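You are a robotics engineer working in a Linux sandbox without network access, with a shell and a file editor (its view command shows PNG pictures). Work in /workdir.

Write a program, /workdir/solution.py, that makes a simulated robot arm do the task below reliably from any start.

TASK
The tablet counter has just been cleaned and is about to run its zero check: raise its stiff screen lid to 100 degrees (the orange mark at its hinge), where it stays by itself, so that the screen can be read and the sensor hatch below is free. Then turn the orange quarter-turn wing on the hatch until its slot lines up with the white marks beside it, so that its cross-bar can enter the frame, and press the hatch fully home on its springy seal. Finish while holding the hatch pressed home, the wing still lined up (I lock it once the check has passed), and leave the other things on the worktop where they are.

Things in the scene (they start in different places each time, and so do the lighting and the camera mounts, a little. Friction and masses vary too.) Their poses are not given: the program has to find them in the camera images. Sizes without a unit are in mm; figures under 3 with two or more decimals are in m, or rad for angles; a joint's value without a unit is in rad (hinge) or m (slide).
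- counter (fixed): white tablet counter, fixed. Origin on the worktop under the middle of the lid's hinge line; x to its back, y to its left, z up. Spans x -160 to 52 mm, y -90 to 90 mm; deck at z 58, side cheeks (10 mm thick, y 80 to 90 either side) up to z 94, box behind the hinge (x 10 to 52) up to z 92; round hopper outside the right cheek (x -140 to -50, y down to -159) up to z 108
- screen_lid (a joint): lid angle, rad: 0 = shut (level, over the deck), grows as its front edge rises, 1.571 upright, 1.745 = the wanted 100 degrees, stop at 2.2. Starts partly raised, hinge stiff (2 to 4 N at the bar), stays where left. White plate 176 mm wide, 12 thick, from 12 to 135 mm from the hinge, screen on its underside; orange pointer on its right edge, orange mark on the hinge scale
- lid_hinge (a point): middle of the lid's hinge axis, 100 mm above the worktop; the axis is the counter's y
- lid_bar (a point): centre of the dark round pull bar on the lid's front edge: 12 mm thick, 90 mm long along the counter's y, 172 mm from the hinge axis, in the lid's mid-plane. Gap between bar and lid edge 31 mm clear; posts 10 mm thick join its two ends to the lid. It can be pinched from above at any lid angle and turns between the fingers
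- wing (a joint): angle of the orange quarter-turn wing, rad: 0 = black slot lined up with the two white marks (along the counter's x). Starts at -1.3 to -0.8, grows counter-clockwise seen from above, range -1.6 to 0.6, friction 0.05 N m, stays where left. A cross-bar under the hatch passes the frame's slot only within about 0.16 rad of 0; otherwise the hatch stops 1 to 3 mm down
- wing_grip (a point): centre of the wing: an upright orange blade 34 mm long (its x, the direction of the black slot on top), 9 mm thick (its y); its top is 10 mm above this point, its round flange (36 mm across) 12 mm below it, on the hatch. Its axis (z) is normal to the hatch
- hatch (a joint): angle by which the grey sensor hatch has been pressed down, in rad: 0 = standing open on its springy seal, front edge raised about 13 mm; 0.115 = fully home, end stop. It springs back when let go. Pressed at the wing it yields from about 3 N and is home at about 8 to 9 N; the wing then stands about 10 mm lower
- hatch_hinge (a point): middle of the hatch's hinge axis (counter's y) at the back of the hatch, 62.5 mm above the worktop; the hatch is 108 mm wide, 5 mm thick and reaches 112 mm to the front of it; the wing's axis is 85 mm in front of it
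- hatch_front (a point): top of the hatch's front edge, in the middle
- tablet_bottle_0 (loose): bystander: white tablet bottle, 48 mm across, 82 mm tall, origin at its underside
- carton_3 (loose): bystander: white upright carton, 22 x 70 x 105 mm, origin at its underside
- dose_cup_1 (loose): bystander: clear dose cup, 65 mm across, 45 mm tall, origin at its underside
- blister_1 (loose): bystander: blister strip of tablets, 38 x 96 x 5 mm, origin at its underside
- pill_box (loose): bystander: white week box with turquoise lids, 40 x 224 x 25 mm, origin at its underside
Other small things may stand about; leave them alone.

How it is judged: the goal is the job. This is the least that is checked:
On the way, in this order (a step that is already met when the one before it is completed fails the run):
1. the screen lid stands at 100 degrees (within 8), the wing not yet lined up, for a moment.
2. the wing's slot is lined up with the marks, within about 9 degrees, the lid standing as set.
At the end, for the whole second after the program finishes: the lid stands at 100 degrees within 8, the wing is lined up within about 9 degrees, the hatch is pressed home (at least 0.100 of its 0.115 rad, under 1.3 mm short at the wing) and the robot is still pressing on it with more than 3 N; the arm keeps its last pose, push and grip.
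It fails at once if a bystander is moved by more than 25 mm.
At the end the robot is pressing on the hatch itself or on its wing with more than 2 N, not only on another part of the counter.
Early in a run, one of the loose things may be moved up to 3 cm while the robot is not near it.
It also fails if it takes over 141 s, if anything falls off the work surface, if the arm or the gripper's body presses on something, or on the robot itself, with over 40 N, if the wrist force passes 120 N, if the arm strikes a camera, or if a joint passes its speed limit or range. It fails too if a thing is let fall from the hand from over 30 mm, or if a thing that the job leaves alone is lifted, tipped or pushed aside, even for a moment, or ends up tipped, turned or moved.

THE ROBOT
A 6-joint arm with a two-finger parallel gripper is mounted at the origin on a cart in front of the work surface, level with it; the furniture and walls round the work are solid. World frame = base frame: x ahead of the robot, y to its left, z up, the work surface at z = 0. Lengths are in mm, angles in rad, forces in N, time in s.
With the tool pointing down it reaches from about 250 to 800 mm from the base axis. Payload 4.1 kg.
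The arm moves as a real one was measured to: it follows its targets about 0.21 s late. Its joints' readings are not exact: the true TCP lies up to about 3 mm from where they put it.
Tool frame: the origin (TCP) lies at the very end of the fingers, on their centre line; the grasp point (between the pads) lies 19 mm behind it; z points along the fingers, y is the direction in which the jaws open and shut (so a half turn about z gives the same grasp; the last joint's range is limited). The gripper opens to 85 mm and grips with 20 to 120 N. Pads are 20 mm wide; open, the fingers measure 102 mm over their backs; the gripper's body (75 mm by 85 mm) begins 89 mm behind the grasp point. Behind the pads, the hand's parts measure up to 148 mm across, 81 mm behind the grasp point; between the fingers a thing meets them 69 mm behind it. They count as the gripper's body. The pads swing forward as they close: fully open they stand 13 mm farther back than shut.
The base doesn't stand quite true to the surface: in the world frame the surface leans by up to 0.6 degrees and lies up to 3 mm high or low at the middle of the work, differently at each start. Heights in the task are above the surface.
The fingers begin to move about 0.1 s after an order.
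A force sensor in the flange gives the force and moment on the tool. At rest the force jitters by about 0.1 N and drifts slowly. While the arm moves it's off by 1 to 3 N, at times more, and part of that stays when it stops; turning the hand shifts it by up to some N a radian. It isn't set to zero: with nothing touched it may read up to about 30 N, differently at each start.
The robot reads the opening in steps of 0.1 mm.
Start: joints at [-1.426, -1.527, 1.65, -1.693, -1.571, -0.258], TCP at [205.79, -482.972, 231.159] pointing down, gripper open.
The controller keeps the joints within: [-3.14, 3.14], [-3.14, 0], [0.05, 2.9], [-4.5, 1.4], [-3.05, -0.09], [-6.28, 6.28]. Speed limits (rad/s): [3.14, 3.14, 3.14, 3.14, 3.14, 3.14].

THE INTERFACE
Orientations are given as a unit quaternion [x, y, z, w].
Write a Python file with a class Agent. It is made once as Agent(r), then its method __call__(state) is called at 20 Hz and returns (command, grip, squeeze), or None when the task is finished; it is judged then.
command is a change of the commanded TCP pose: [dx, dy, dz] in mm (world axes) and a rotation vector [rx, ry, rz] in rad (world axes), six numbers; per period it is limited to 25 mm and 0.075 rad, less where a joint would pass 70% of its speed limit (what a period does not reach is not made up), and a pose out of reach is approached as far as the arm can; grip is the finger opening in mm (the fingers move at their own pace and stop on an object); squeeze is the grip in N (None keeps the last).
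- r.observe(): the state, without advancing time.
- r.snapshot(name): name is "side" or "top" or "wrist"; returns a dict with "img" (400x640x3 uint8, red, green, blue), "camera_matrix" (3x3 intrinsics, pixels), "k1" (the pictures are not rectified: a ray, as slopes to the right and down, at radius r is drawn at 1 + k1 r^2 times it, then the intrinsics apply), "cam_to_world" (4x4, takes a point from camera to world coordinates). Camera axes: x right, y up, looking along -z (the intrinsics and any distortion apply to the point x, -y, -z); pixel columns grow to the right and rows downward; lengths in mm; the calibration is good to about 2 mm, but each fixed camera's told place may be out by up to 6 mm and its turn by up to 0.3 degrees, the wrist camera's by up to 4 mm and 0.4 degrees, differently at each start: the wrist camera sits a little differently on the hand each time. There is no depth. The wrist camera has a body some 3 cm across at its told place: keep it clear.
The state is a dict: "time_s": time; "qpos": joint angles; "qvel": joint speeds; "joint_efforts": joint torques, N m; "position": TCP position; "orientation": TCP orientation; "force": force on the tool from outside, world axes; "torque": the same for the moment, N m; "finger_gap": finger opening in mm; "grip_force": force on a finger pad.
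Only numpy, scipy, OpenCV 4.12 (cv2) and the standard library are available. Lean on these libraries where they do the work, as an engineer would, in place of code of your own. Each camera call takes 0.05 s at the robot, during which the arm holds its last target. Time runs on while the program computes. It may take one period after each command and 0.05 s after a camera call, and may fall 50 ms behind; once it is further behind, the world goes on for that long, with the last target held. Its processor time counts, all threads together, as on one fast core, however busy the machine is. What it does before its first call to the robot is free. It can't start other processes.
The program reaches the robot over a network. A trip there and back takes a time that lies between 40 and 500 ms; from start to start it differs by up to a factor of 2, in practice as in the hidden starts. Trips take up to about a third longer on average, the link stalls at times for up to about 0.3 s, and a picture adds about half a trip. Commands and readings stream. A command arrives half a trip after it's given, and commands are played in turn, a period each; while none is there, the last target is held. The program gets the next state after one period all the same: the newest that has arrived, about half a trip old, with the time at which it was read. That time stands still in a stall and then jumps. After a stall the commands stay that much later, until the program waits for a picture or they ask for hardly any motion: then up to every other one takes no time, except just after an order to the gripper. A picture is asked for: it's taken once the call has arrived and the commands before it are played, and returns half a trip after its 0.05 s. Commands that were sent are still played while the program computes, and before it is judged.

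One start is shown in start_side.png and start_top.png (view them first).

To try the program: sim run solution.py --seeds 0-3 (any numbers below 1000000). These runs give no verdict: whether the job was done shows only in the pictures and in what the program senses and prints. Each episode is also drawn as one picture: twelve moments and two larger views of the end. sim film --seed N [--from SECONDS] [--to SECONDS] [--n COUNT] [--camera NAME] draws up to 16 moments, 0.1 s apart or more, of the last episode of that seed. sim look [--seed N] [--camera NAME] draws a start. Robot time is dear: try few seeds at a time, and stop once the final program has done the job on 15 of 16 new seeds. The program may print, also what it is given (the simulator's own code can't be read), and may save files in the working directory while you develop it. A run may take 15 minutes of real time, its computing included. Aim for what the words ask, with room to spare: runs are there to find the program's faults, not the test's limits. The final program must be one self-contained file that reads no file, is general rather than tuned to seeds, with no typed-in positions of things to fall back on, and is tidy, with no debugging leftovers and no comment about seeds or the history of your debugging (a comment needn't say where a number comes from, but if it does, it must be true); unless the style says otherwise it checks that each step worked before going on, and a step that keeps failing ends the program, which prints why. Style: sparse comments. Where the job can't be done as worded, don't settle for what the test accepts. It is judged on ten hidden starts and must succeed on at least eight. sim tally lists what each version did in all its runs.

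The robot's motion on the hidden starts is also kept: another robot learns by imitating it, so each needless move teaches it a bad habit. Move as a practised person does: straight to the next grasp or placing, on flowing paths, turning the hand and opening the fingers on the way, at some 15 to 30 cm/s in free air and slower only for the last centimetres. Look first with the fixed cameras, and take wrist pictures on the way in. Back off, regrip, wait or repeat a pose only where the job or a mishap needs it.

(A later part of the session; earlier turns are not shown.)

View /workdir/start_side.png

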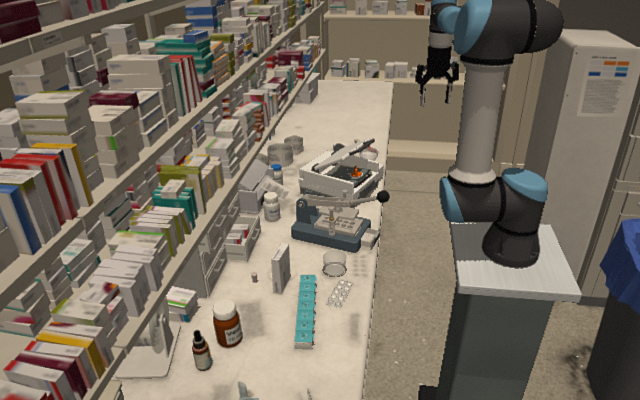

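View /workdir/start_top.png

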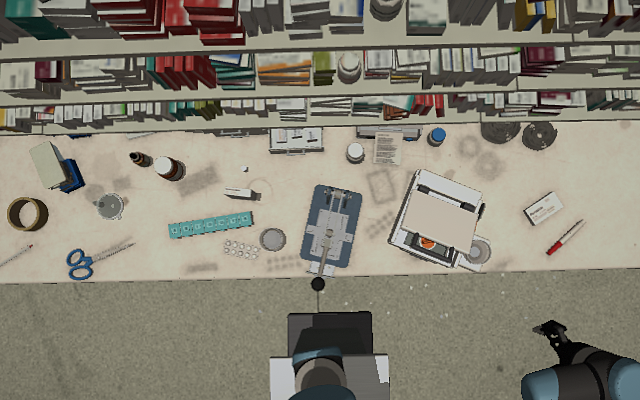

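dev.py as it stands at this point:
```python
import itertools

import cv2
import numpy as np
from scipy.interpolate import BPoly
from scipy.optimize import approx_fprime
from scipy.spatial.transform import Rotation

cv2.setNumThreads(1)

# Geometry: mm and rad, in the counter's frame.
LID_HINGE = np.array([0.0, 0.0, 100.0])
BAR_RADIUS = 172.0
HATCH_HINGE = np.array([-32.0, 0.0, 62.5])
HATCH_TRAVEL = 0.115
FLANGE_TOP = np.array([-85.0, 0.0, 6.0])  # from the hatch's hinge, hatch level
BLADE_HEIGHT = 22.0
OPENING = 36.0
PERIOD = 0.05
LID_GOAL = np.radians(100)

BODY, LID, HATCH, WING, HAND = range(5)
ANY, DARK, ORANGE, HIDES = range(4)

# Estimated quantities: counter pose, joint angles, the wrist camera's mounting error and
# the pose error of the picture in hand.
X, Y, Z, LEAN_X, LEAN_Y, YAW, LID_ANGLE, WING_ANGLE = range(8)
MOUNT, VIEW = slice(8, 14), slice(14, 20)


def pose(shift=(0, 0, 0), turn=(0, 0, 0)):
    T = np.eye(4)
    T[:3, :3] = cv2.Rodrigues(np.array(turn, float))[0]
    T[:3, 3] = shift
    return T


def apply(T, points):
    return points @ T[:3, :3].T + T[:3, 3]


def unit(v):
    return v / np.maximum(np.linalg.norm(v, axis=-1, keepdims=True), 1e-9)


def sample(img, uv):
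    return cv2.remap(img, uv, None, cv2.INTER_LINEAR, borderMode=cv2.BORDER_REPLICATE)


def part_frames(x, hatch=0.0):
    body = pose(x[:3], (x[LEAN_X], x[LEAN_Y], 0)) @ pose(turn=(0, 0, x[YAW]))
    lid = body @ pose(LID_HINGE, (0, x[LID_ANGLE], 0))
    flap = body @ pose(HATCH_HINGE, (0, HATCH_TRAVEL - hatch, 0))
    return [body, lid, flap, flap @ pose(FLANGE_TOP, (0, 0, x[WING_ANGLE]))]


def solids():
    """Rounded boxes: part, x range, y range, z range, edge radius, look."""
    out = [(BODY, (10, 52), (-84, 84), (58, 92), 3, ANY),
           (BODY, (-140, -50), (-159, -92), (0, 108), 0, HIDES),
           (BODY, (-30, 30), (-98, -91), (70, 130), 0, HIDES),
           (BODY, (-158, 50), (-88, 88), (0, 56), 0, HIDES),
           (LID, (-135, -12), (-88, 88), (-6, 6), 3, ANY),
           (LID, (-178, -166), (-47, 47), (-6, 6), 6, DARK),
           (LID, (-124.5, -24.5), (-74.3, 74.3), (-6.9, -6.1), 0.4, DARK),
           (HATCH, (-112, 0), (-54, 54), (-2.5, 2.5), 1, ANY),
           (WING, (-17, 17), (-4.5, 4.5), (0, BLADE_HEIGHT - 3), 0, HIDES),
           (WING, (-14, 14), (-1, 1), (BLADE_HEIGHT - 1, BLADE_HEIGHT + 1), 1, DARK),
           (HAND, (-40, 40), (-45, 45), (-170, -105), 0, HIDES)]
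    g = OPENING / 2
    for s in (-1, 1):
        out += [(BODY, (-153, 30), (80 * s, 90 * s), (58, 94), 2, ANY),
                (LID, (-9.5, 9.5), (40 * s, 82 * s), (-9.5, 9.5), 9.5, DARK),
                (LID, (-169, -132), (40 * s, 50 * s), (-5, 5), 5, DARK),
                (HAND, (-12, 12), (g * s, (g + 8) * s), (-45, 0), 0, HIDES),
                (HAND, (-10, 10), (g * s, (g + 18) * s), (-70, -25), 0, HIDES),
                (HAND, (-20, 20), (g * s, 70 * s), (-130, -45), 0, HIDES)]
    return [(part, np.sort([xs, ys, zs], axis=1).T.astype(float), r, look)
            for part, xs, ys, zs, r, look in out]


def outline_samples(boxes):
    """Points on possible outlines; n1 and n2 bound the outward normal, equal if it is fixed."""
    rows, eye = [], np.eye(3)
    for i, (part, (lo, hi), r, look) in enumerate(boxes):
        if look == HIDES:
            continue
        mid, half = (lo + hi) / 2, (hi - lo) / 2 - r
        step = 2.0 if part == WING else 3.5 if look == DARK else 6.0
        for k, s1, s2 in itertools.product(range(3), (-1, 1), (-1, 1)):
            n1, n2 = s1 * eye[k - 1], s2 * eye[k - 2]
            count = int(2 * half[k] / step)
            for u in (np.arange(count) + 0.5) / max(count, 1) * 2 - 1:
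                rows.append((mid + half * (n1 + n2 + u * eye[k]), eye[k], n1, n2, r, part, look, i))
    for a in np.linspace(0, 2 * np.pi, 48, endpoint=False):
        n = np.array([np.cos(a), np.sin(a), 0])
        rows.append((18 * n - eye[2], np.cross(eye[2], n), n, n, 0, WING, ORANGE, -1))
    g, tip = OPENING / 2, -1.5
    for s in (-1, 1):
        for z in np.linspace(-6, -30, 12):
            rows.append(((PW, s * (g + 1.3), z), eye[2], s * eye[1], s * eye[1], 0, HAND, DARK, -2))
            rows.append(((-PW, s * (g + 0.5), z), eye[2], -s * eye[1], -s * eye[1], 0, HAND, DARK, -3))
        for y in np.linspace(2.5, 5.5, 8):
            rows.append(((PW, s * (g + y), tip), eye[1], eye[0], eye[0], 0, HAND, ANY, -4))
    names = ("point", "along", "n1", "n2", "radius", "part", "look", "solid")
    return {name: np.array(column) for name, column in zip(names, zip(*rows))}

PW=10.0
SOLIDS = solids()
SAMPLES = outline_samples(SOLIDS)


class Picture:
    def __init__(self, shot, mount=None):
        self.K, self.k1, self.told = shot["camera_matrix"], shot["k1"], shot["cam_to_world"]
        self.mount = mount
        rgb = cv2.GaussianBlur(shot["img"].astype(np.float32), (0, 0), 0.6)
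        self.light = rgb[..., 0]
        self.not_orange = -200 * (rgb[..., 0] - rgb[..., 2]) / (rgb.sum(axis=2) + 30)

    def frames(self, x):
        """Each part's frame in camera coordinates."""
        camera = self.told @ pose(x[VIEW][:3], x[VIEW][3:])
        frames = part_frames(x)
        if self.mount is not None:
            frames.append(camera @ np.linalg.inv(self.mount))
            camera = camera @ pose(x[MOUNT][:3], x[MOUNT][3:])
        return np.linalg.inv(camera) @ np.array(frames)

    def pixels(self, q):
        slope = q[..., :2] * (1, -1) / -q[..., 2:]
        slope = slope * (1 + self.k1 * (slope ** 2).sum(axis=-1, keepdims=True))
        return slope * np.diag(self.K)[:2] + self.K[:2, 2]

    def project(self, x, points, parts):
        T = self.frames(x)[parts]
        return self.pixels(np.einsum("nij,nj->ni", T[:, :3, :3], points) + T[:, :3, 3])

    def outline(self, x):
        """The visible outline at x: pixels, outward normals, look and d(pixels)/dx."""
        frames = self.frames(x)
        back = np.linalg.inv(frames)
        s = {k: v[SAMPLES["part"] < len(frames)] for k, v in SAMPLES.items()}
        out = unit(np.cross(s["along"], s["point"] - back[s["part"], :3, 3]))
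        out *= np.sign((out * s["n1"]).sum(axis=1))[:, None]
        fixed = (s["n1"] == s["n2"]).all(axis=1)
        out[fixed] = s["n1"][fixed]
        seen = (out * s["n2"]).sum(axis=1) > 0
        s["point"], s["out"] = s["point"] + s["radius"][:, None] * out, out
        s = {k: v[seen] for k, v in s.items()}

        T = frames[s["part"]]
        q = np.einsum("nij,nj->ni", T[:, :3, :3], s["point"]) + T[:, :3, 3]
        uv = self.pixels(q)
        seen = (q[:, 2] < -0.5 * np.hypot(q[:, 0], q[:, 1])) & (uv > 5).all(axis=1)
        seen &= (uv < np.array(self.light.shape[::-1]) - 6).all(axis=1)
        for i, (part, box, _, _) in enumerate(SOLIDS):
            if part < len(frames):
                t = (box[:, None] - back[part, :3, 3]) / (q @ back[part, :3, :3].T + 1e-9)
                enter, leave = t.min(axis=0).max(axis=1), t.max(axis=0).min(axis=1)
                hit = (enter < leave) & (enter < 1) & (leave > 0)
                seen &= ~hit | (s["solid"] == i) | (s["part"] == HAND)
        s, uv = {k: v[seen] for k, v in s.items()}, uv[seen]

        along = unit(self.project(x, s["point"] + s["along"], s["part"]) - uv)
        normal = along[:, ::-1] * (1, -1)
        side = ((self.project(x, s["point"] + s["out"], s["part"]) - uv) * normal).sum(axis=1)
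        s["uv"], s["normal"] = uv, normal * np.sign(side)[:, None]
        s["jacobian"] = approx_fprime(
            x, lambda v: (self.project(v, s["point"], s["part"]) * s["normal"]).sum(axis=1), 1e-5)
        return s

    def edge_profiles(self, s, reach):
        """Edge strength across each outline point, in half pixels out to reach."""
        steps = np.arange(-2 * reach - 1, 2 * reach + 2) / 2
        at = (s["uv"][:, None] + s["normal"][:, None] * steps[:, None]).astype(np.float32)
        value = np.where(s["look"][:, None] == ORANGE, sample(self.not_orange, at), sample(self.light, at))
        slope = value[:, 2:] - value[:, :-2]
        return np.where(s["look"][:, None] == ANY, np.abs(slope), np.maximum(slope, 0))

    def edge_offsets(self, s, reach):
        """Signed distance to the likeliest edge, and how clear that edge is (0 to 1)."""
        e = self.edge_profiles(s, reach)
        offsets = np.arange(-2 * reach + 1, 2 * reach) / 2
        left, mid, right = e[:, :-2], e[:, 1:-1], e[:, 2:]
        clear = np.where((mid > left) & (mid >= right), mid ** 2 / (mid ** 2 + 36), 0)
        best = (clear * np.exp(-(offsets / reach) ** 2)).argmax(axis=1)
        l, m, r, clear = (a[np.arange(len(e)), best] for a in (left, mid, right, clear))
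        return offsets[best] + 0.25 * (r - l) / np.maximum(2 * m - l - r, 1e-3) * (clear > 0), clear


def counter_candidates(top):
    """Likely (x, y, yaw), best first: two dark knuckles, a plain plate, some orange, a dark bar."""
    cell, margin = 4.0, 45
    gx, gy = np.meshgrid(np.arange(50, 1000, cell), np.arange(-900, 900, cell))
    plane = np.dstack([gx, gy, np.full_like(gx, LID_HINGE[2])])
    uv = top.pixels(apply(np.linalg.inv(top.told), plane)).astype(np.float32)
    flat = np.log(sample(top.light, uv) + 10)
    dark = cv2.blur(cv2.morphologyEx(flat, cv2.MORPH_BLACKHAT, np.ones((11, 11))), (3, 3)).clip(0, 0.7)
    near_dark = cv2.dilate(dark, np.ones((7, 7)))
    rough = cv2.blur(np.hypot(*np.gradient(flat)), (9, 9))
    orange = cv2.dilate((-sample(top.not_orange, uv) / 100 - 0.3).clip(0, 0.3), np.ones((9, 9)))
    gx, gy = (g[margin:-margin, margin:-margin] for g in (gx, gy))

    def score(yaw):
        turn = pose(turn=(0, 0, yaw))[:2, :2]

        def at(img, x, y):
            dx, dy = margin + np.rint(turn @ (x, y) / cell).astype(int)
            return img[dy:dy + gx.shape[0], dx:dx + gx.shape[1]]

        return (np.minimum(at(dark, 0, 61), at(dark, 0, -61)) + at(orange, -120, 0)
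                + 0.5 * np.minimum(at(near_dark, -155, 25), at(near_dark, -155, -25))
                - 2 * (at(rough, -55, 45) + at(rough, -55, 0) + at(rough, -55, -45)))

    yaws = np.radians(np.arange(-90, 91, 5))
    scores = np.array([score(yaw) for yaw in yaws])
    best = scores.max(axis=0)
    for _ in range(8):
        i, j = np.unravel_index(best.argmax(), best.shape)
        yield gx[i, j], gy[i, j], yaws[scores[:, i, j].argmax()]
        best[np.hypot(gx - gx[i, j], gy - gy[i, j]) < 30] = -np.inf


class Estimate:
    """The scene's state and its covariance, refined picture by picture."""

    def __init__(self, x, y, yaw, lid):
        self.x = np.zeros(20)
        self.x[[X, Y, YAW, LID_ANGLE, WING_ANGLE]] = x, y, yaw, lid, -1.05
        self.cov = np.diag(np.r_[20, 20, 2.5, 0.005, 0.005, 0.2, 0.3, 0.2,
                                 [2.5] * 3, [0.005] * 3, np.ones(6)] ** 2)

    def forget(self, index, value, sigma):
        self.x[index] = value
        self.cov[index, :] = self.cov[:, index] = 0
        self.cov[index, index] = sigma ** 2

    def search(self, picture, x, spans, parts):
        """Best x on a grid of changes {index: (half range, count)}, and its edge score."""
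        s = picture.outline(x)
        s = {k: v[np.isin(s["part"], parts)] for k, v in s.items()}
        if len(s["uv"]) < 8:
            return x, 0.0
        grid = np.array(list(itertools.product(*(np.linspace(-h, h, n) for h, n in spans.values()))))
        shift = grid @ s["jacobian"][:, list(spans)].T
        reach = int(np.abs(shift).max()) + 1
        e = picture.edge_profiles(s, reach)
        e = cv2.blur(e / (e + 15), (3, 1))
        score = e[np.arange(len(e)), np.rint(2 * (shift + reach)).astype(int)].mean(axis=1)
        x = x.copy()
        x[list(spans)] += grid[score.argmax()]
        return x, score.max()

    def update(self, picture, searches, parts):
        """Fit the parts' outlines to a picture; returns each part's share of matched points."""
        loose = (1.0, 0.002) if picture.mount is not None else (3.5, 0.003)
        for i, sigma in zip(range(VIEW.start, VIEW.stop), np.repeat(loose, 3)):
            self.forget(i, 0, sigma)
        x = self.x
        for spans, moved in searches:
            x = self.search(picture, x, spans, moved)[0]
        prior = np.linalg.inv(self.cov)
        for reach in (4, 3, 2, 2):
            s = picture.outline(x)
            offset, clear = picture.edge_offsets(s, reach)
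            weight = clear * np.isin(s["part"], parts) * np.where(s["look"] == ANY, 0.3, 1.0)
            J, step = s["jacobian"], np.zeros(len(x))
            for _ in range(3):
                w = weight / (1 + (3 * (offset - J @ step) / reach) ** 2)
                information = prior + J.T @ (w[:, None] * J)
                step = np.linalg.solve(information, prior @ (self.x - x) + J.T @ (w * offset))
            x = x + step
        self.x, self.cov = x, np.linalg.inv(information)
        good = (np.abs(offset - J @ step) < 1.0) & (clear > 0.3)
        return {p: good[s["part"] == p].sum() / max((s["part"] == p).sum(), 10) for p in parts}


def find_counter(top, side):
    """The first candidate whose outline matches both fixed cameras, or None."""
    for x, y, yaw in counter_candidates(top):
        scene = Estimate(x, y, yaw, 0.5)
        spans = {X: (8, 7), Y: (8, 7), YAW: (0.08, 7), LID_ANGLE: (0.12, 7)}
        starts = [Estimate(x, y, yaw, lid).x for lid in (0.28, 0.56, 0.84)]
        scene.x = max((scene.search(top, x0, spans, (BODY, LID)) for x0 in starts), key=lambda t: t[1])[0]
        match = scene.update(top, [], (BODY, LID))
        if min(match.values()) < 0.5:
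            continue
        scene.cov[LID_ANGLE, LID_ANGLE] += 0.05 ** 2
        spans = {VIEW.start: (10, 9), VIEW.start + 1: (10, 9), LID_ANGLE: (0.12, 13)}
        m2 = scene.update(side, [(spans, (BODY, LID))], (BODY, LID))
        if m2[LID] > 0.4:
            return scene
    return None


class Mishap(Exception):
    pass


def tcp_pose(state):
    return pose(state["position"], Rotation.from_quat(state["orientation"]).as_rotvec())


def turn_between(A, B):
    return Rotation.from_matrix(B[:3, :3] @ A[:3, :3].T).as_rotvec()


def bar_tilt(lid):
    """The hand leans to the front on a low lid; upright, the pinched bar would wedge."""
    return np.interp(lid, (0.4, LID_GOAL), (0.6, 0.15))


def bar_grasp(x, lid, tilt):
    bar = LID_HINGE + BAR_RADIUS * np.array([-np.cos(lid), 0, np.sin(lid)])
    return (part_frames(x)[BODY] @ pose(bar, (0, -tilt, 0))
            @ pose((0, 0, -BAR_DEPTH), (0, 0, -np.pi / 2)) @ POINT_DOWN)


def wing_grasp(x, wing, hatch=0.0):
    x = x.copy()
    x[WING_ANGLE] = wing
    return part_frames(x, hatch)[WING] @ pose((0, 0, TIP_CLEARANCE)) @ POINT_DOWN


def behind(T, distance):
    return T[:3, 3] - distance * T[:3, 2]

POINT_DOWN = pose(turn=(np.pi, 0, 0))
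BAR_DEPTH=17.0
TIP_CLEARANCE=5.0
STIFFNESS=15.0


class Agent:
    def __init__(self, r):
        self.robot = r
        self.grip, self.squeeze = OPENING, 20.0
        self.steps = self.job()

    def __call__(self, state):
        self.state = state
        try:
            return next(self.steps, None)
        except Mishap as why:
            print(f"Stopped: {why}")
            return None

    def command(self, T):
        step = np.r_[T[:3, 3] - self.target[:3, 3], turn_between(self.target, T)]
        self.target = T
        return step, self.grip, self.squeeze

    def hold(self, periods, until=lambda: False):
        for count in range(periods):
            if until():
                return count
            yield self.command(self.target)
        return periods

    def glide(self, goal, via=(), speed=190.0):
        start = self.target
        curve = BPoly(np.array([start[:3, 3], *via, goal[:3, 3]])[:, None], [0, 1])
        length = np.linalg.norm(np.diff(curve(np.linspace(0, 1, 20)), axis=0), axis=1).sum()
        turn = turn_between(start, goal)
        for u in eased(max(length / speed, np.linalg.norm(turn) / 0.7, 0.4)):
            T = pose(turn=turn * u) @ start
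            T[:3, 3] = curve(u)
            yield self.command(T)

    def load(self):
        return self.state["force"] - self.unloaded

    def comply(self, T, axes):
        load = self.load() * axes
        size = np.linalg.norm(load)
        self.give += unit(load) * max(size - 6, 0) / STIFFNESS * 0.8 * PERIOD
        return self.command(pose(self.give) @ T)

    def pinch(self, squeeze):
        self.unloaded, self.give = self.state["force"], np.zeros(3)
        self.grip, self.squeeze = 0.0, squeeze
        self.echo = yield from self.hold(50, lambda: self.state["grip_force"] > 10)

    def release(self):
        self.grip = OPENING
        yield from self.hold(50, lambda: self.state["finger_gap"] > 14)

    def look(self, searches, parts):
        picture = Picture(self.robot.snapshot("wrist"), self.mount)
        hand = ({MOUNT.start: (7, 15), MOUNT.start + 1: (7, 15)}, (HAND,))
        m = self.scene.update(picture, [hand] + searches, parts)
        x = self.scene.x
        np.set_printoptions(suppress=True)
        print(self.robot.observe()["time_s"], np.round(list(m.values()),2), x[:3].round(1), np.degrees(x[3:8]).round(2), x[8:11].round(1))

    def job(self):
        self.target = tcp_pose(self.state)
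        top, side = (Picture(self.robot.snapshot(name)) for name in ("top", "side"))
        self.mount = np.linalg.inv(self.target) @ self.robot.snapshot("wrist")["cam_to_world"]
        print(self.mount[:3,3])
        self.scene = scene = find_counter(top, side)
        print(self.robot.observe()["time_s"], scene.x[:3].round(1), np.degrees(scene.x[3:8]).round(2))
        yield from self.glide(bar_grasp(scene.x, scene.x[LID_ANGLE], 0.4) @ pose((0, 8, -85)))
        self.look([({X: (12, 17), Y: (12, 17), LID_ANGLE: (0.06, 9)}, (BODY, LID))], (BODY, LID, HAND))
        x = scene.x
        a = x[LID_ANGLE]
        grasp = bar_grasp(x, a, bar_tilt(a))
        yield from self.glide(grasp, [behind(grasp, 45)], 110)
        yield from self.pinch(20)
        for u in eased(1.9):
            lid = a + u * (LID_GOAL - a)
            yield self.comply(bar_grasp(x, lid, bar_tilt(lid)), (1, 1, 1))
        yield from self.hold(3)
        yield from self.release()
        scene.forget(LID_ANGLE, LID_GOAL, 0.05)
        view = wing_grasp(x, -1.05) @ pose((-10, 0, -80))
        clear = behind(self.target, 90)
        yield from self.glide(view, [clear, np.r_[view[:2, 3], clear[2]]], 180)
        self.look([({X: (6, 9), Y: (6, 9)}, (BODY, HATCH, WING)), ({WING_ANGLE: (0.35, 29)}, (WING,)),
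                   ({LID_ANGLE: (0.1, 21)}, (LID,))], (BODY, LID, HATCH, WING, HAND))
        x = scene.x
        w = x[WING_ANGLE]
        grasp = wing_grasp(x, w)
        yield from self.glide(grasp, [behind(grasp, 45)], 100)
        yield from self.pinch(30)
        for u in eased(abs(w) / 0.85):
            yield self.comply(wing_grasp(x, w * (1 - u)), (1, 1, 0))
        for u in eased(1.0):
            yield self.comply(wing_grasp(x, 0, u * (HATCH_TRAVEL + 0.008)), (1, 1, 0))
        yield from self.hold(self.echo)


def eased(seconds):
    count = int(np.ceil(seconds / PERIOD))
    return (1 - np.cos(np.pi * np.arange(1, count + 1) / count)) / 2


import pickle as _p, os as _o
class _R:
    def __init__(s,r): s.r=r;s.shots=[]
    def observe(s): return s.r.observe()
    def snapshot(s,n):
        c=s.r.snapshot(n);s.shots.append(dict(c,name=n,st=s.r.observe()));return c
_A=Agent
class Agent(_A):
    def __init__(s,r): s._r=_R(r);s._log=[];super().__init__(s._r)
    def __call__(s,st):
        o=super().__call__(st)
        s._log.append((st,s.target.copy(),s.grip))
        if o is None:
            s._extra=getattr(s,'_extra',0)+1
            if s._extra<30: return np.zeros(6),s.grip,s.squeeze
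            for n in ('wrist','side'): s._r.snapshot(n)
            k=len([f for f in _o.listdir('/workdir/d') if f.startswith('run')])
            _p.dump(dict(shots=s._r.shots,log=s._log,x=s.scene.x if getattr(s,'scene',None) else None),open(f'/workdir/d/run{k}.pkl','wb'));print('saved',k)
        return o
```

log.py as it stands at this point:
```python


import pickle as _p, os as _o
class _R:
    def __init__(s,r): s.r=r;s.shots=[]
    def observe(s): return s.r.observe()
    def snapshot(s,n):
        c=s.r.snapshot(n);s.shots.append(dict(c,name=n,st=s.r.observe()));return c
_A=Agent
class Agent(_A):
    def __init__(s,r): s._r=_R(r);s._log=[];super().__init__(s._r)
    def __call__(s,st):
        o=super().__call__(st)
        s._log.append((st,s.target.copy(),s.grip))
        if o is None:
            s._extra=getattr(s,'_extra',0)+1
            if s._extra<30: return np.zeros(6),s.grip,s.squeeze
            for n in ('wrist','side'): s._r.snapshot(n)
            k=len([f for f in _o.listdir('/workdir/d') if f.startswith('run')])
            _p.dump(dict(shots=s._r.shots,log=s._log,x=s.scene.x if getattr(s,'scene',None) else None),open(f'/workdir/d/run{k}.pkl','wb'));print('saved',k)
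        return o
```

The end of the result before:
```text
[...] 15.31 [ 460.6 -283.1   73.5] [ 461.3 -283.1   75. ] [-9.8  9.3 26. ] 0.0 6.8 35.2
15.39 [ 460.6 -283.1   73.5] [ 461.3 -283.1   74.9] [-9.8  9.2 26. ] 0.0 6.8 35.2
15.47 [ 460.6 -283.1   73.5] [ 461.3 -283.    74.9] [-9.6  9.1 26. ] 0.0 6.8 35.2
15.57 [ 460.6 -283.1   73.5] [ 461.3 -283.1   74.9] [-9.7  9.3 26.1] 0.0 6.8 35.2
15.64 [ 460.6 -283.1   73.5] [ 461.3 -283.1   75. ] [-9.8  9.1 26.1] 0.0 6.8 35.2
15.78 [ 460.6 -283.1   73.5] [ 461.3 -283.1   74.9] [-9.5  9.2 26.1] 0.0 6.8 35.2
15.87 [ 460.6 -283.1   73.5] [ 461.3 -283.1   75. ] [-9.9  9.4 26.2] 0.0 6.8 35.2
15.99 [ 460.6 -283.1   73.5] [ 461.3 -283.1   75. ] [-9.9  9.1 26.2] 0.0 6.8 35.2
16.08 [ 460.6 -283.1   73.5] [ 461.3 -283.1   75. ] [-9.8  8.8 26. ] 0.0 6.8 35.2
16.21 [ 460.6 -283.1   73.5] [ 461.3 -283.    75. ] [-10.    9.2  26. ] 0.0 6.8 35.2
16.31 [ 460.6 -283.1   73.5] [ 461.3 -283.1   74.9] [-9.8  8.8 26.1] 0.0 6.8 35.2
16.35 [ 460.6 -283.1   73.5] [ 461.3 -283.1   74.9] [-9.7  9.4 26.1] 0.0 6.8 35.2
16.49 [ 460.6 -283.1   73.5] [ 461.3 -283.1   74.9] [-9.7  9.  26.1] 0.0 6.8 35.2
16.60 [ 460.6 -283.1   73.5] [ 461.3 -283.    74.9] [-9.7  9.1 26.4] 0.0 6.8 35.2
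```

```bash
cd /workdir; cat > solution.py <<'E'
"""Raise the tablet counter's lid, line up the wing and hold the hatch pressed home.

The counter is found by fitting the outlines of a model to the pictures. The fingers are
part of the model, which corrects the wrist camera's mounting error. Units: mm, rad, N, s.
"""
import copy
import itertools

import cv2
import numpy as np
from scipy.interpolate import BPoly
from scipy.optimize import approx_fprime
from scipy.spatial.transform import Rotation

cv2.setNumThreads(1)

LID_HINGE = np.array([0.0, 0.0, 100.0])
BAR_RADIUS = 172.0
LID_GOAL = np.radians(100)
LID_TOLERANCE = np.radians(4)
HATCH_HINGE = np.array([-32.0, 0.0, 62.5])
HATCH_TRAVEL = 0.115
WING_RADIUS = 85.0
FLANGE_TOP = np.array([-WING_RADIUS, 0.0, 6.0])  # in the hatch's frame
BLADE_HEIGHT = 22.0
WING_START = -1.05  # middle of the stated range

PERIOD = 0.05
ATTEMPTS = 3
OPENING = 36.0
BAR_DEPTH = 17.0  # fingertips beyond the bar's centre
TIP_CLEARANCE = 5.0  # fingertips above the wing's flange
STIFFNESS = 18.0  # N/mm, of the arm pressing down
PUSH, PUSH_MIN, PUSH_MAX = 20.0, 15.0, 38.0
OVERLOAD = 70.0

BODY, LID, HATCH, WING, HAND = range(5)
ANY, DARK, ORANGE, HIDES = range(4)

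# The estimated vector: counter pose, joint angles, the wrist camera's mounting error and
# the pose error of the current picture.
X, Y, Z, LEAN_X, LEAN_Y, YAW, LID_ANGLE, WING_ANGLE = range(8)
MOUNT, VIEW = slice(8, 14), slice(14, 20)


class Mishap(Exception):
    pass


def pose(shift=(0, 0, 0), turn=(0, 0, 0)):
    T = np.eye(4)
    T[:3, :3] = cv2.Rodrigues(np.array(turn, float))[0]
    T[:3, 3] = shift
    return T


def apply(T, points):
    return np.einsum("...ij,...j->...i", T[..., :3, :3], points) + T[..., :3, 3]


def unit(v):
    return v / np.maximum(np.linalg.norm(v, axis=-1, keepdims=True), 1e-9)


def sample(img, uv):
    return cv2.remap(img, uv.astype(np.float32), None, cv2.INTER_LINEAR, borderMode=cv2.BORDER_REPLICATE)


def select(table, keep):
    return {name: column[keep] for name, column in table.items()}


def part_frames(x, hatch=0.0):
    body = pose(x[:3], (x[LEAN_X], x[LEAN_Y], 0)) @ pose(turn=(0, 0, x[YAW]))
    lid = body @ pose(LID_HINGE, (0, x[LID_ANGLE], 0))
    flap = body @ pose(HATCH_HINGE, (0, HATCH_TRAVEL - hatch, 0))
    return [body, lid, flap, flap @ pose(FLANGE_TOP, (0, 0, x[WING_ANGLE]))]


def model_solids():
    """Rounded boxes: part, x range, y range, z range, edge radius, look."""
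    top, g = BLADE_HEIGHT, OPENING / 2
    boxes = [(BODY, (10, 52), (-84, 84), (58, 92), 3, ANY),  # back box
             (BODY, (-140, -50), (-159, -92), (0, 108), 0, HIDES),  # hopper
             (BODY, (-30, 30), (-98, -91), (70, 130), 0, HIDES),  # hinge scale
             (BODY, (-158, 50), (-88, 88), (0, 56), 0, HIDES),  # base
             (LID, (-135, -12), (-88, 88), (-6, 6), 3, ANY),  # plate
             (LID, (-178, -166), (-47, 47), (-6, 6), 6, DARK),  # bar
             (LID, (-124.5, -24.5), (-74.3, 74.3), (-6.9, -6.1), 0.4, DARK),  # screen
             (HATCH, (-112, 0), (-54, 54), (-2.5, 2.5), 1, ANY),
             (WING, (-17, 17), (-4.5, 4.5), (0, top - 3), 0, HIDES),  # blade
             (WING, (-14, 14), (-1, 1), (top - 1, top + 1), 1, DARK),  # slot
             (HAND, (-40, 40), (-45, 45), (-170, -105), 0, HIDES)]
    for s in (-1, 1):
        boxes += [(BODY, (-153, 30), (80 * s, 90 * s), (58, 94), 2, ANY),  # cheek
                  (LID, (-9.5, 9.5), (40 * s, 82 * s), (-9.5, 9.5), 9.5, DARK),  # knuckle
                  (LID, (-169, -132), (40 * s, 50 * s), (-5, 5), 5, DARK),  # post
                  (HAND, (-12, 12), (g * s, (g + 8) * s), (-45, 0), 0, HIDES),
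                  (HAND, (-10, 10), (g * s, (g + 18) * s), (-70, -25), 0, HIDES),
                  (HAND, (-20, 20), (g * s, 70 * s), (-130, -45), 0, HIDES)]
    return [(part, np.sort([xs, ys, zs], axis=1).T.astype(float), radius, look)
            for part, xs, ys, zs, radius, look in boxes]


def model_points(solids):
    """Points on possible outlines; n1 and n2 bound the outward normal, equal if it is fixed."""
    rows, axes = [], np.eye(3)
    for i, (part, (lo, hi), radius, look) in enumerate(solids):
        if look == HIDES:
            continue
        mid, half = (lo + hi) / 2, (hi - lo) / 2 - radius
        spacing = 2.0 if part == WING else 3.5 if look == DARK else 6.0
        for k, s1, s2 in itertools.product(range(3), (-1, 1), (-1, 1)):
            n1, n2 = s1 * axes[k - 1], s2 * axes[k - 2]
            count = int(2 * half[k] / spacing)
            for u in (2 * np.arange(count) + 1) / max(count, 1) - 1:
                rows.append((mid + half * (n1 + n2 + u * axes[k]), axes[k], n1, n2, radius, part, look, i))
    ex, ey, ez = axes
    for a in np.linspace(0, 2 * np.pi, 48, endpoint=False):  # flange rim
        n = np.array([np.cos(a), np.sin(a), 0])
        rows.append((FLANGE_TOP + 18 * n - ez, np.cross(ez, n), n, n, 0, HATCH, ORANGE, -1))
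    g = OPENING / 2
    for s in (-1, 1):  # pad edges and fingertips
        for z in np.linspace(-6, -30, 12):
            rows.append(((10, s * (g + 1.3), z), ez, s * ey, s * ey, 0, HAND, DARK, -1))
            rows.append(((-10, s * (g + 0.5), z), ez, -s * ey, -s * ey, 0, HAND, DARK, -1))
        for y in np.linspace(2.5, 5.5, 8):
            rows.append(((10, s * (g + y), -1.5), ey, ex, ex, 0, HAND, ANY, -1))
    names = ("point", "along", "n1", "n2", "radius", "part", "look", "solid")
    return {name: np.array(column) for name, column in zip(names, zip(*rows))}


SOLIDS = model_solids()
POINTS = model_points(SOLIDS)


class Picture:
    """A snapshot; mount is the told camera pose in the tool frame, for the wrist camera."""

    def __init__(self, shot, mount=None):
        self.K, self.k1, self.told = shot["camera_matrix"], shot["k1"], shot["cam_to_world"]
        self.mount = mount
        red, green, blue = cv2.split(cv2.GaussianBlur(shot["img"].astype(np.float32), (0, 0), 0.6))
        self.light = red
        self.orange = 200 * (red - blue) / (red + green + blue + 30)

    def frames(self, x):
        """Each part's frame in camera coordinates."""
        camera = self.told @ pose(x[VIEW][:3], x[VIEW][3:])
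        frames = part_frames(x)
        if self.mount is not None:
            frames.append(camera @ np.linalg.inv(self.mount))
            camera = camera @ pose(x[MOUNT][:3], x[MOUNT][3:])
        return np.linalg.inv(camera) @ np.array(frames)

    def pixels(self, q):
        slope = q[..., :2] * (1, -1) / -q[..., 2:]
        slope = slope * (1 + self.k1 * (slope ** 2).sum(axis=-1, keepdims=True))
        return slope * np.diag(self.K)[:2] + self.K[:2, 2]

    def outline(self, x, parts):
        """The parts' visible outline points, with pixels, outward normals and their Jacobian."""
        frames = self.frames(x)
        inverse = np.linalg.inv(frames)
        s = select(POINTS, np.isin(POINTS["part"], parts))
        out = unit(np.cross(s["along"], s["point"] - inverse[s["part"], :3, 3]))
        out *= np.sign((out * s["n1"]).sum(axis=1))[:, None]
        s["out"] = np.where((s["n1"] == s["n2"]).all(axis=1)[:, None], s["n1"], out)
        s["point"] = s["point"] + s["radius"][:, None] * s["out"]
        s = select(s, (s["out"] * s["n2"]).sum(axis=1) > 0)

        q = apply(frames[s["part"]], s["point"])
        s["uv"] = self.pixels(q)
        seen = q[:, 2] < -0.5 * np.hypot(q[:, 0], q[:, 1])
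        seen &= ((s["uv"] > 5) & (s["uv"] < np.array(self.light.shape[::-1]) - 6)).all(axis=1)
        for i, (part, box, _, _) in enumerate(SOLIDS):
            if part < len(frames):
                t = (box[:, None] - inverse[part, :3, 3]) / (q @ inverse[part, :3, :3].T + 1e-9)
                enter, leave = t.min(axis=0).max(axis=1), t.max(axis=0).min(axis=1)
                hit = (enter < leave) & (enter < 1) & (leave > 0)
                seen &= ~hit | (s["solid"] == i) | (s["part"] == HAND)
        s = select(s, seen)
        if not seen.any():
            raise Mishap("the counter is out of sight")

        def project(v, shift=0):
            return self.pixels(apply(self.frames(v)[s["part"]], s["point"] + shift))

        normal = unit(project(x, s["along"]) - s["uv"])[:, ::-1] * (1, -1)
        s["normal"] = normal * np.sign(((project(x, s["out"]) - s["uv"]) * normal).sum(axis=1))[:, None]
        s["jacobian"] = approx_fprime(x, lambda v: (project(v) * s["normal"]).sum(axis=1), 1e-5)
        s["jacobian"] = np.atleast_2d(s["jacobian"])
        return s

    def edge_profiles(self, s, reach):
        """Edge strength across each outline point, in half pixels out to reach."""
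        steps = np.arange(-2 * reach - 1, 2 * reach + 2) / 2
        uv = s["uv"][:, None] + s["normal"][:, None] * steps[:, None]
        value = np.where(s["look"][:, None] == ORANGE, -sample(self.orange, uv), sample(self.light, uv))
        slope = value[:, 2:] - value[:, :-2]
        return np.where(s["look"][:, None] == ANY, np.abs(slope), np.maximum(slope, 0))

    def edge_offsets(self, s, reach):
        """Signed distance to the likeliest edge, and how clear that edge is (0 to 1)."""
        e = self.edge_profiles(s, reach)
        offsets = np.arange(-2 * reach + 1, 2 * reach) / 2
        left, mid, right = e[:, :-2], e[:, 1:-1], e[:, 2:]
        clear = np.where((mid > left) & (mid >= right), mid ** 2 / (mid ** 2 + 36), 0)
        best = (clear * np.exp(-(offsets / reach) ** 2)).argmax(axis=1)
        left, mid, right, clear = (a[np.arange(len(e)), best] for a in (left, mid, right, clear))
        fine = 0.25 * (right - left) / np.maximum(2 * mid - left - right, 1e-3)
        return offsets[best] + np.where(clear > 0, fine, 0), clear

    def search(self, x, spans, parts):
        """Best edge score and its x, on a grid of changes {index: (half range, count)}."""
        s = self.outline(x, parts)
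        grid = np.array(list(itertools.product(*(np.linspace(-h, h, n) for h, n in spans.values()))))
        shift = np.einsum("gk,nk->gn", grid, s["jacobian"][:, list(spans)])
        reach = int(np.abs(shift).max()) + 1
        e = self.edge_profiles(s, reach)
        e = cv2.blur(e / (e + 15), (3, 1))
        score = e[np.arange(len(e)), np.rint(2 * (shift + reach)).astype(int)].mean(axis=1)
        x = x.copy()
        x[list(spans)] += grid[score.argmax()]
        return score.max(), x


class Estimate:
    """The estimated vector and its covariance, refined picture by picture."""

    def __init__(self, x):
        self.x = x
        self.cov = np.diag(np.r_[20, 20, 2.5, 0.005, 0.005, 0.2, 0.3, 0.2,
                                 [2.5] * 3, [0.005] * 3, np.ones(6)] ** 2)

    def reset(self, index, value, sigma):
        self.x[index] = value
        self.cov[index, :] = self.cov[:, index] = 0
        self.cov[index, index] = sigma ** 2

    def update(self, picture, searches, parts):
        """Fit the parts' outlines to a picture; returns each part's share of matched points."""
        view_error = (3.5, 0.003) if picture.mount is None else (1.0, 0.002)
        for i, sigma in zip(range(VIEW.start, VIEW.stop), np.repeat(view_error, 3)):
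            self.reset(i, 0, sigma)
        x, prior = self.x, np.linalg.inv(self.cov)
        for spans, searched in searches:
            _, x = picture.search(x, spans, searched)
        for reach in (4, 3, 2, 2):
            s = picture.outline(x, parts)
            offset, clear = picture.edge_offsets(s, reach)
            J, step = s["jacobian"], np.zeros(len(x))
            for _ in range(3):
                w = clear * np.where(s["look"] == ANY, 0.3, 1) / (1 + (3 * (offset - J @ step) / reach) ** 2)
                information = prior + J.T @ (w[:, None] * J)
                step = np.linalg.solve(information, prior @ (self.x - x) + J.T @ (w * offset))
            x = x + step
        self.x, self.cov = x, np.linalg.inv(information)
        good = (np.abs(offset - J @ step) < 1.0) & (clear > 0.3)
        return {p: good[s["part"] == p].sum() / max((s["part"] == p).sum(), 10) for p in parts}


def counter_candidates(top):
    """Likely (x, y, yaw), best first: two dark knuckles, a plain plate, some orange, a dark bar."""
    cell, margin = 4.0, 45
    gx, gy = np.meshgrid(np.arange(50, 1000, cell), np.arange(-900, 900, cell))
    uv = top.pixels(apply(np.linalg.inv(top.told), np.dstack([gx, gy, np.full_like(gx, LID_HINGE[2])])))
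    flat = np.log(sample(top.light, uv) + 10)
    dark = cv2.blur(cv2.morphologyEx(flat, cv2.MORPH_BLACKHAT, np.ones((11, 11))), (3, 3)).clip(0, 0.7)
    near_dark = cv2.dilate(dark, np.ones((7, 7)))
    rough = cv2.blur(np.hypot(*np.gradient(flat)), (9, 9))
    orange = cv2.dilate((sample(top.orange, uv) / 100 - 0.3).clip(0, 0.3), np.ones((9, 9)))
    gx, gy = (g[margin:-margin, margin:-margin] for g in (gx, gy))

    def score(yaw):
        turn = pose(turn=(0, 0, yaw))[:2, :2]

        def at(img, x, y):
            dx, dy = margin + np.rint(turn @ (x, y) / cell).astype(int)
            return img[dy:dy + gx.shape[0], dx:dx + gx.shape[1]]

        return (np.minimum(at(dark, 0, 61), at(dark, 0, -61)) + at(orange, -120, 0)
                + 0.5 * np.minimum(at(near_dark, -155, 25), at(near_dark, -155, -25))
                - 2 * (at(rough, -55, 45) + at(rough, -55, 0) + at(rough, -55, -45)))

    yaws = np.radians(np.arange(-90, 91, 5))
    scores = np.array([score(yaw) for yaw in yaws])
    best = scores.max(axis=0)
    for _ in range(8):
        i, j = np.unravel_index(best.argmax(), best.shape)
        yield gx[i, j], gy[i, j], yaws[scores[:, i, j].argmax()]
        best[np.hypot(gx - gx[i, j], gy - gy[i, j]) < 30] = -np.inf


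def find_counter(top, side):
    parts = (BODY, LID)
    for candidate in counter_candidates(top):
        starts = np.zeros((3, VIEW.stop))
        starts[:, [X, Y, YAW, WING_ANGLE]] = *candidate, WING_START
        starts[:, LID_ANGLE] = 0.28, 0.56, 0.84
        spans = {X: (8, 7), Y: (8, 7), YAW: (0.08, 7), LID_ANGLE: (0.12, 7)}
        scene = Estimate(max((top.search(x, spans, parts) for x in starts), key=lambda found: found[0])[1])
        if min(scene.update(top, [], parts).values()) < 0.5:
            continue
        scene.cov[LID_ANGLE, LID_ANGLE] += 0.05 ** 2  # the top view tells little about it
        spans = {VIEW.start: (10, 9), VIEW.start + 1: (10, 9), LID_ANGLE: (0.12, 13)}
        if scene.update(side, [(spans, parts)], parts)[LID] > 0.4:
            return scene
    raise Mishap("the counter was not found in the fixed cameras")


def tcp_pose(state):
    return pose(state["position"], Rotation.from_quat(state["orientation"]).as_rotvec())


def turn_between(A, B):
    return Rotation.from_matrix(B[:3, :3] @ A[:3, :3].T).as_rotvec()


def behind(T, distance):
    return T[:3, 3] - distance * T[:3, 2]


def eased(seconds):
    count = int(np.ceil(max(seconds, 0.4) / PERIOD))
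    return (1 - np.cos(np.pi * np.arange(1, count + 1) / count)) / 2


def bar_grasp(x, lid, most_tilt=0.6):
    # On a low lid the hand leans to the front; held upright, the pinched bar would wedge.
    tilt = min(np.interp(lid, (0.4, LID_GOAL), (0.6, 0.15)), most_tilt)
    bar = LID_HINGE + BAR_RADIUS * np.array([-np.cos(lid), 0, np.sin(lid)])
    return (part_frames(x)[BODY] @ pose(bar, (0, -tilt, 0))
            @ pose((0, 0, -BAR_DEPTH), (0, 0, -np.pi / 2)) @ pose(turn=(np.pi, 0, 0)))


def lid_angle_held(x, tcp):
    bar = apply(np.linalg.inv(part_frames(x)[BODY]), behind(tcp, BAR_DEPTH)) - LID_HINGE
    return np.arctan2(bar[2], -bar[0])


def wing_grasp(x, wing, hatch=0.0):
    return part_frames(x, hatch)[HATCH] @ pose(FLANGE_TOP + (0, 0, TIP_CLEARANCE), (0, 0, wing)) \
        @ pose(turn=(np.pi, 0, 0))


class Agent:
    def __init__(self, r):
        self.robot = r
        self.grip, self.squeeze = OPENING, 20.0
        self.scene = None
        self.near_counter = False
        self.steps = self.job()

    def __call__(self, state):
        self.state = state
        return next(self.steps, None)

    def job(self):
        self.target = tcp_pose(self.state)
        self.unloaded = self.state["force"]
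        for step in (self.survey, self.raise_lid, self.seat_hatch):
            for attempt in range(ATTEMPTS):
                try:
                    yield from step(attempt)
                    break
                except Mishap as why:
                    print(f"{step.__name__}: {why}")
                    yield from self.let_go()
            else:
                print(f"Stopped: {step.__name__} failed {ATTEMPTS} times")
                return

    def survey(self, _attempt):
        top, side = (Picture(self.robot.snapshot(name)) for name in ("top", "side"))
        self.mount = np.linalg.inv(self.target) @ self.robot.snapshot("wrist")["cam_to_world"]
        self.scene = find_counter(top, side)
        yield from ()

    def raise_lid(self, attempt):
        x = self.scene.x
        yield from self.travel(bar_grasp(x, x[LID_ANGLE], 0.4) @ pose((-15 * attempt, 8, -85)))
        self.look([({X: (12, 17), Y: (12, 17), LID_ANGLE: (0.06, 9)}, (BODY, LID))], (BODY, LID), (LID,))
        x = self.scene.x.copy()
        start = x[LID_ANGLE]
        yield from self.take(bar_grasp(x, start), thickness=12, squeeze=20)
        for u in eased(abs(LID_GOAL - start) / 0.7):
            yield self.command(bar_grasp(x, start + u * (LID_GOAL - start)))
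            self.check_grip(12)
            self.scene.reset(LID_ANGLE, lid_angle_held(x, tcp_pose(self.state)), 0.05)
        yield from self.hold(0.2)
        self.check_grip(12)
        self.scene.reset(LID_ANGLE, LID_GOAL, 0.05)
        yield from self.let_go()
        yield from self.view_wing(attempt)
        lid = self.scene.x[LID_ANGLE]
        if abs(lid - LID_GOAL) > LID_TOLERANCE:
            raise Mishap(f"the lid stands at {np.degrees(lid):.0f} degrees")
        print(f"Lid seen at {np.degrees(lid):.1f} degrees")

    def view_wing(self, attempt):
        x = self.scene.x
        self.scene.reset(WING_ANGLE, x[WING_ANGLE], 0.3)
        yield from self.travel(wing_grasp(x, x[WING_ANGLE]) @ pose((-10 - 10 * attempt, 0, -80)))
        self.look([({X: (6, 9), Y: (6, 9)}, (BODY, HATCH)), ({WING_ANGLE: (0.4, 33)}, (WING,)),
                   ({LID_ANGLE: (0.1, 41)}, (LID,))], (BODY, LID, HATCH, WING), (LID, HATCH, WING))

    def seat_hatch(self, attempt):
        if attempt:
            yield from self.view_wing(attempt)
        x = self.scene.x.copy()
        start = x[WING_ANGLE]
        yield from self.take(wing_grasp(x, start), thickness=9, squeeze=30)
        raised = self.state["position"][2]
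        for u in eased(abs(start) / 0.85):
            self.scene.reset(WING_ANGLE, start * (1 - u), 0.3)
            yield self.command(wing_grasp(x, start * (1 - u)))
            self.check_grip(9)

        # The target goes past the end stop by as much as the arm gives under the push.
        hatch, push = 0.0, 0.0
        for _ in range(4):
            goal = max(hatch, HATCH_TRAVEL) + (PUSH - push) / STIFFNESS / WING_RADIUS
            for u in eased(8 * (goal - hatch)):
                yield self.command(wing_grasp(x, 0, hatch + u * (goal - hatch)))
                self.check_grip(9)
            hatch = goal
            settled = self.state["time_s"] + self.response_time
            yield from self.hold(3, lambda: self.state["time_s"] >= settled)
            self.check_grip(9)
            push = self.state["force"][2] - self.unloaded[2]
            if push >= PUSH_MIN:
                break
        depth = raised - self.state["position"][2]
        report = f"{depth:.1f} mm down at {push:.0f} N"
        if not PUSH_MIN <= push <= PUSH_MAX or abs(depth - HATCH_TRAVEL * WING_RADIUS) > 1.2:
            raise Mishap(f"the hatch is not home: {report}")
        print(f"Hatch held home: {report}")

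    def look(self, searches, parts, needed):
        picture = Picture(self.robot.snapshot("wrist"), self.mount)
        fingers = ({MOUNT.start: (7, 15), MOUNT.start + 1: (7, 15)}, (HAND,))
        scene = copy.deepcopy(self.scene)
        match = scene.update(picture, [fingers, *searches], (*parts, HAND))
        if min(match[part] for part in (*needed, HAND)) < 0.45:
            raise Mishap("the wrist picture does not match the model")
        self.scene = scene

    def command(self, T):
        step = np.r_[T[:3, 3] - self.target[:3, 3], turn_between(self.target, T)]
        self.target = T
        return step, self.grip, self.squeeze

    def hold(self, seconds, until=lambda: False):
        for _ in range(round(seconds / PERIOD)):
            if until():
                return
            yield self.command(self.target)

    def glide(self, goal, via, speed):
        start = self.target
        curve = BPoly(np.array([start[:3, 3], *via, goal[:3, 3]])[:, None], [0, 1])
        length = np.linalg.norm(np.diff(curve(np.linspace(0, 1, 20)), axis=0), axis=1).sum()
        turn = turn_between(start, goal)
        for u in eased(max(length / speed, np.linalg.norm(turn) / 0.7)):
            T = pose(turn=turn * u) @ start
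            T[:3, 3] = curve(u)
            yield self.command(T)

    def travel(self, goal):
        """Go to a viewpoint; near the counter, leave along the fingers and pass over the top."""
        via = []
        if self.near_counter:
            clear = behind(self.target, 90)
            via = [np.r_[p[:2], max(clear[2], goal[2, 3])] for p in (clear, goal[:3, 3])]
        self.near_counter = True
        yield from self.glide(goal, via, 185)

    def take(self, grasp, thickness, squeeze):
        self.unloaded = self.state["force"]
        yield from self.glide(grasp, [behind(grasp, 45)], 105)
        # The pads close gradually, so that they meet the part only once the lagging arm is there.
        ordered, self.squeeze = self.state["time_s"], squeeze
        for self.grip in np.linspace(OPENING, thickness + 3, 9)[1:]:
            yield self.command(grasp)
        self.grip = 0.0
        yield from self.hold(3, lambda: self.state["grip_force"] > 10 or self.state["finger_gap"] < 2)
        self.response_time = self.state["time_s"] - ordered
        self.check_grip(thickness)

    def check_grip(self, thickness):
        gap = self.state["finger_gap"]
        if abs(gap - thickness) > 4.5:
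            raise Mishap(f"no proper grip, the fingers are {gap:.0f} mm apart")
        load = np.linalg.norm(self.state["force"] - self.unloaded)
        if load > OVERLOAD:
            raise Mishap(f"{load:.0f} N on the hand")

    def let_go(self):
        self.grip = OPENING
        yield from self.hold(3, lambda: self.state["finger_gap"] > 14)
E
cat > log.py <<'E'


import pickle as _p, os as _o
np.set_printoptions(suppress=True,linewidth=200)
_u=Estimate.update
def _upd(s,*a):
    m=_u(s,*a);x=s.x;print(np.round(list(m.values()),2), x[:3].round(1), np.degrees(x[3:8]).round(2), x[8:11].round(1));_X.append(x.copy());return m
_X=[]
Estimate.update=_upd
class _R:
    def __init__(s,r): s.r=r;s.shots=[]
    def observe(s): return s.r.observe()
    def snapshot(s,n):
        c=s.r.snapshot(n);s.shots.append(dict(c,name=n,st=s.r.observe()));return c
_A=Agent
class Agent(_A):
    def __init__(s,r): _X.clear();s._r=_R(r);s._log=[];super().__init__(s._r)
    def __call__(s,st):
        o=super().__call__(st)
        s._log.append((st,s.target.copy(),s.grip))
        if o is None:
            s._extra=getattr(s,'_extra',0)+1
            if s._extra<20: return np.zeros(6),s.grip,s.squeeze
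            s._r.snapshot('wrist')
            print('mount',s.mount[:3,3].round(1),'resp',round(s.response_time,2),'final F',(st['force']-s.unloaded).round(1))
            k='%d_%d'%tuple(np.abs(_X[0][:2]))
            _p.dump(dict(shots=s._r.shots,log=s._log,x=s.scene.x,X=_X),open(f'/workdir/d/run{k}.pkl','wb'));print('saved',k)
        return o
E
cat solution.py log.py > dev.py; sim run dev.py --seeds 0-3
```

```text
seed 0: ran (18.99 s, 0.19 s of it while the program computed)
  peaks (forces smoothed over 0.04 s; joint_speed as a share of its limit): {'wrist_N': 22.31, 'joint_speed': 0.43}
  printed:
    [0.93 0.88] [ 561.4 -343.4   -0.8] [ -0.1    0.09 -31.62  28.71 -60.16] [0. 0. 0.]
    [0.73 0.78] [ 559.5 -341.2   -1.7] [ -0.07   0.14 -31.56  29.43 -60.16] [0. 0. 0.]
    [0.7  0.69 0.98] [ 561.3 -344.2   -0.1] [ -0.13   0.16 -31.29  29.12 -60.16] [-2.1  3.  -0.8]
    [0.8  0.85 0.9  1.   1.  ] [ 561.  -343.8    0.7] [  0.04   0.   -31.18  99.65 -48.38] [-2.1  2.8 -1.1]
    Lid seen at 99.6 degrees
    Hatch held home: 9.8 mm down at 19 N
    mount [  73.7   -2.  -189.2] resp 1.0 final F [-11.5  10.2  19.1]
    saved 561_343
seed 1: ran (20.64 s, 0.27 s of it while the program computed)
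  peaks (forces smoothed over 0.04 s; joint_speed as a share of its limit): {'wrist_N': 24.3, 'joint_speed': 0.4}
  printed:
    [0.74 0.83] [ 548.8 -260.5   -0.9] [ -0.06   0.02 -13.07  22.68 -60.16] [0. 0. 0.]
    [0.64 0.82] [ 548.  -261.4   -0.5] [ -0.07   0.04 -13.    24.48 -60.16] [0. 0. 0.]
    [0.71 0.71 1.  ] [ 552.1 -268.     0.8] [ -0.2    0.04 -12.57  24.33 -60.16] [ 1.9  2.4 -0.8]
    [0.95 0.76 0.93 1.   0.98] [ 553.4 -267.6    0.4] [ -0.16   0.05 -12.46  98.79 -62.03] [ 1.9  2.6 -0.8]
    Lid seen at 98.8 degrees
    Hatch held home: 10.0 mm down at 18 N
    mount [  73.7   -2.  -189.2] resp 1.11 final F [-1.2 10.7 18.3]
    saved 548_260
seed 2: ran (20.92 s, 0.35 s of it while the program computed)
  peaks (forces smoothed over 0.04 s; joint_speed as a share of its limit): {'wrist_N': 26.88, 'joint_speed': 0.4}
  printed:
    [0.8  0.94] [ 540.6 -337.5   -0.4] [  0.02  -0.   -29.61  26.57 -60.16] [0. 0. 0.]
    [0.77 0.85] [ 542.3 -334.8   -1.7] [  0.07  -0.06 -29.6   26.99 -60.16] [0. 0. 0.]
    [0.7  0.7  0.97] [ 539.3 -339.7   -3. ] [  0.12  -0.04 -29.5   26.8  -60.16] [-1.1  3.1  0.9]
    [0.77 0.71 0.9  1.   1.  ] [ 538.8 -340.1   -3.1] [  0.13  -0.08 -29.47  99.5  -53.76] [-1.2  3.   1. ]
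    Lid seen at 99.5 degrees
    Hatch held home: 9.8 mm down at 22 N
    mount [  73.7   -2.  -189.2] resp 1.12 final F [-5.9 10.6 22.4]
    saved 540_337
seed 3: ran (21.11 s, 0.28 s of it while the program computed)
  peaks (forces smoothed over 0.04 s; joint_speed as a share of its limit): {'wrist_N': 31.72, 'joint_speed': 0.4}
  printed:
    [0.85 0.95] [ 525.6 -352.1   -1. ] [ -0.06   0.02 -20.32  19.77 -60.16] [0. 0. 0.]
    [0.46 0.76] [ 524.7 -351.4   -0.9] [ -0.11  -0.   -20.21  20.63 -60.16] [0. 0. 0.]
    [0.81 0.77 1.  ] [ 524.7 -349.3   -0. ] [ -0.19   0.05 -20.22  20.66 -60.16] [-0.6  1.3 -1.4]
    [0.81 0.81 0.92 1.   1.  ] [ 526.2 -347.8   -1.9] [  0.07  -0.2  -19.97  99.43 -62.09] [-1.1  1.2 -1.2]
    Lid seen at 99.4 degrees
    Hatch held home: 9.9 mm down at 17 N
    mount [  73.7   -2.  -189.2] resp 1.16 final F [ 1.9  9.8 17.3]
    saved 525_352
seed 0 drawn, picture: /workdir/pics/film_8_0.png
seed 1 drawn, picture: /workdir/pics/film_8_1.png
seed 2 drawn, picture: /workdir/pics/film_8_2.png
seed 3 drawn, picture: /workdir/pics/film_8_3.png
4 run
```

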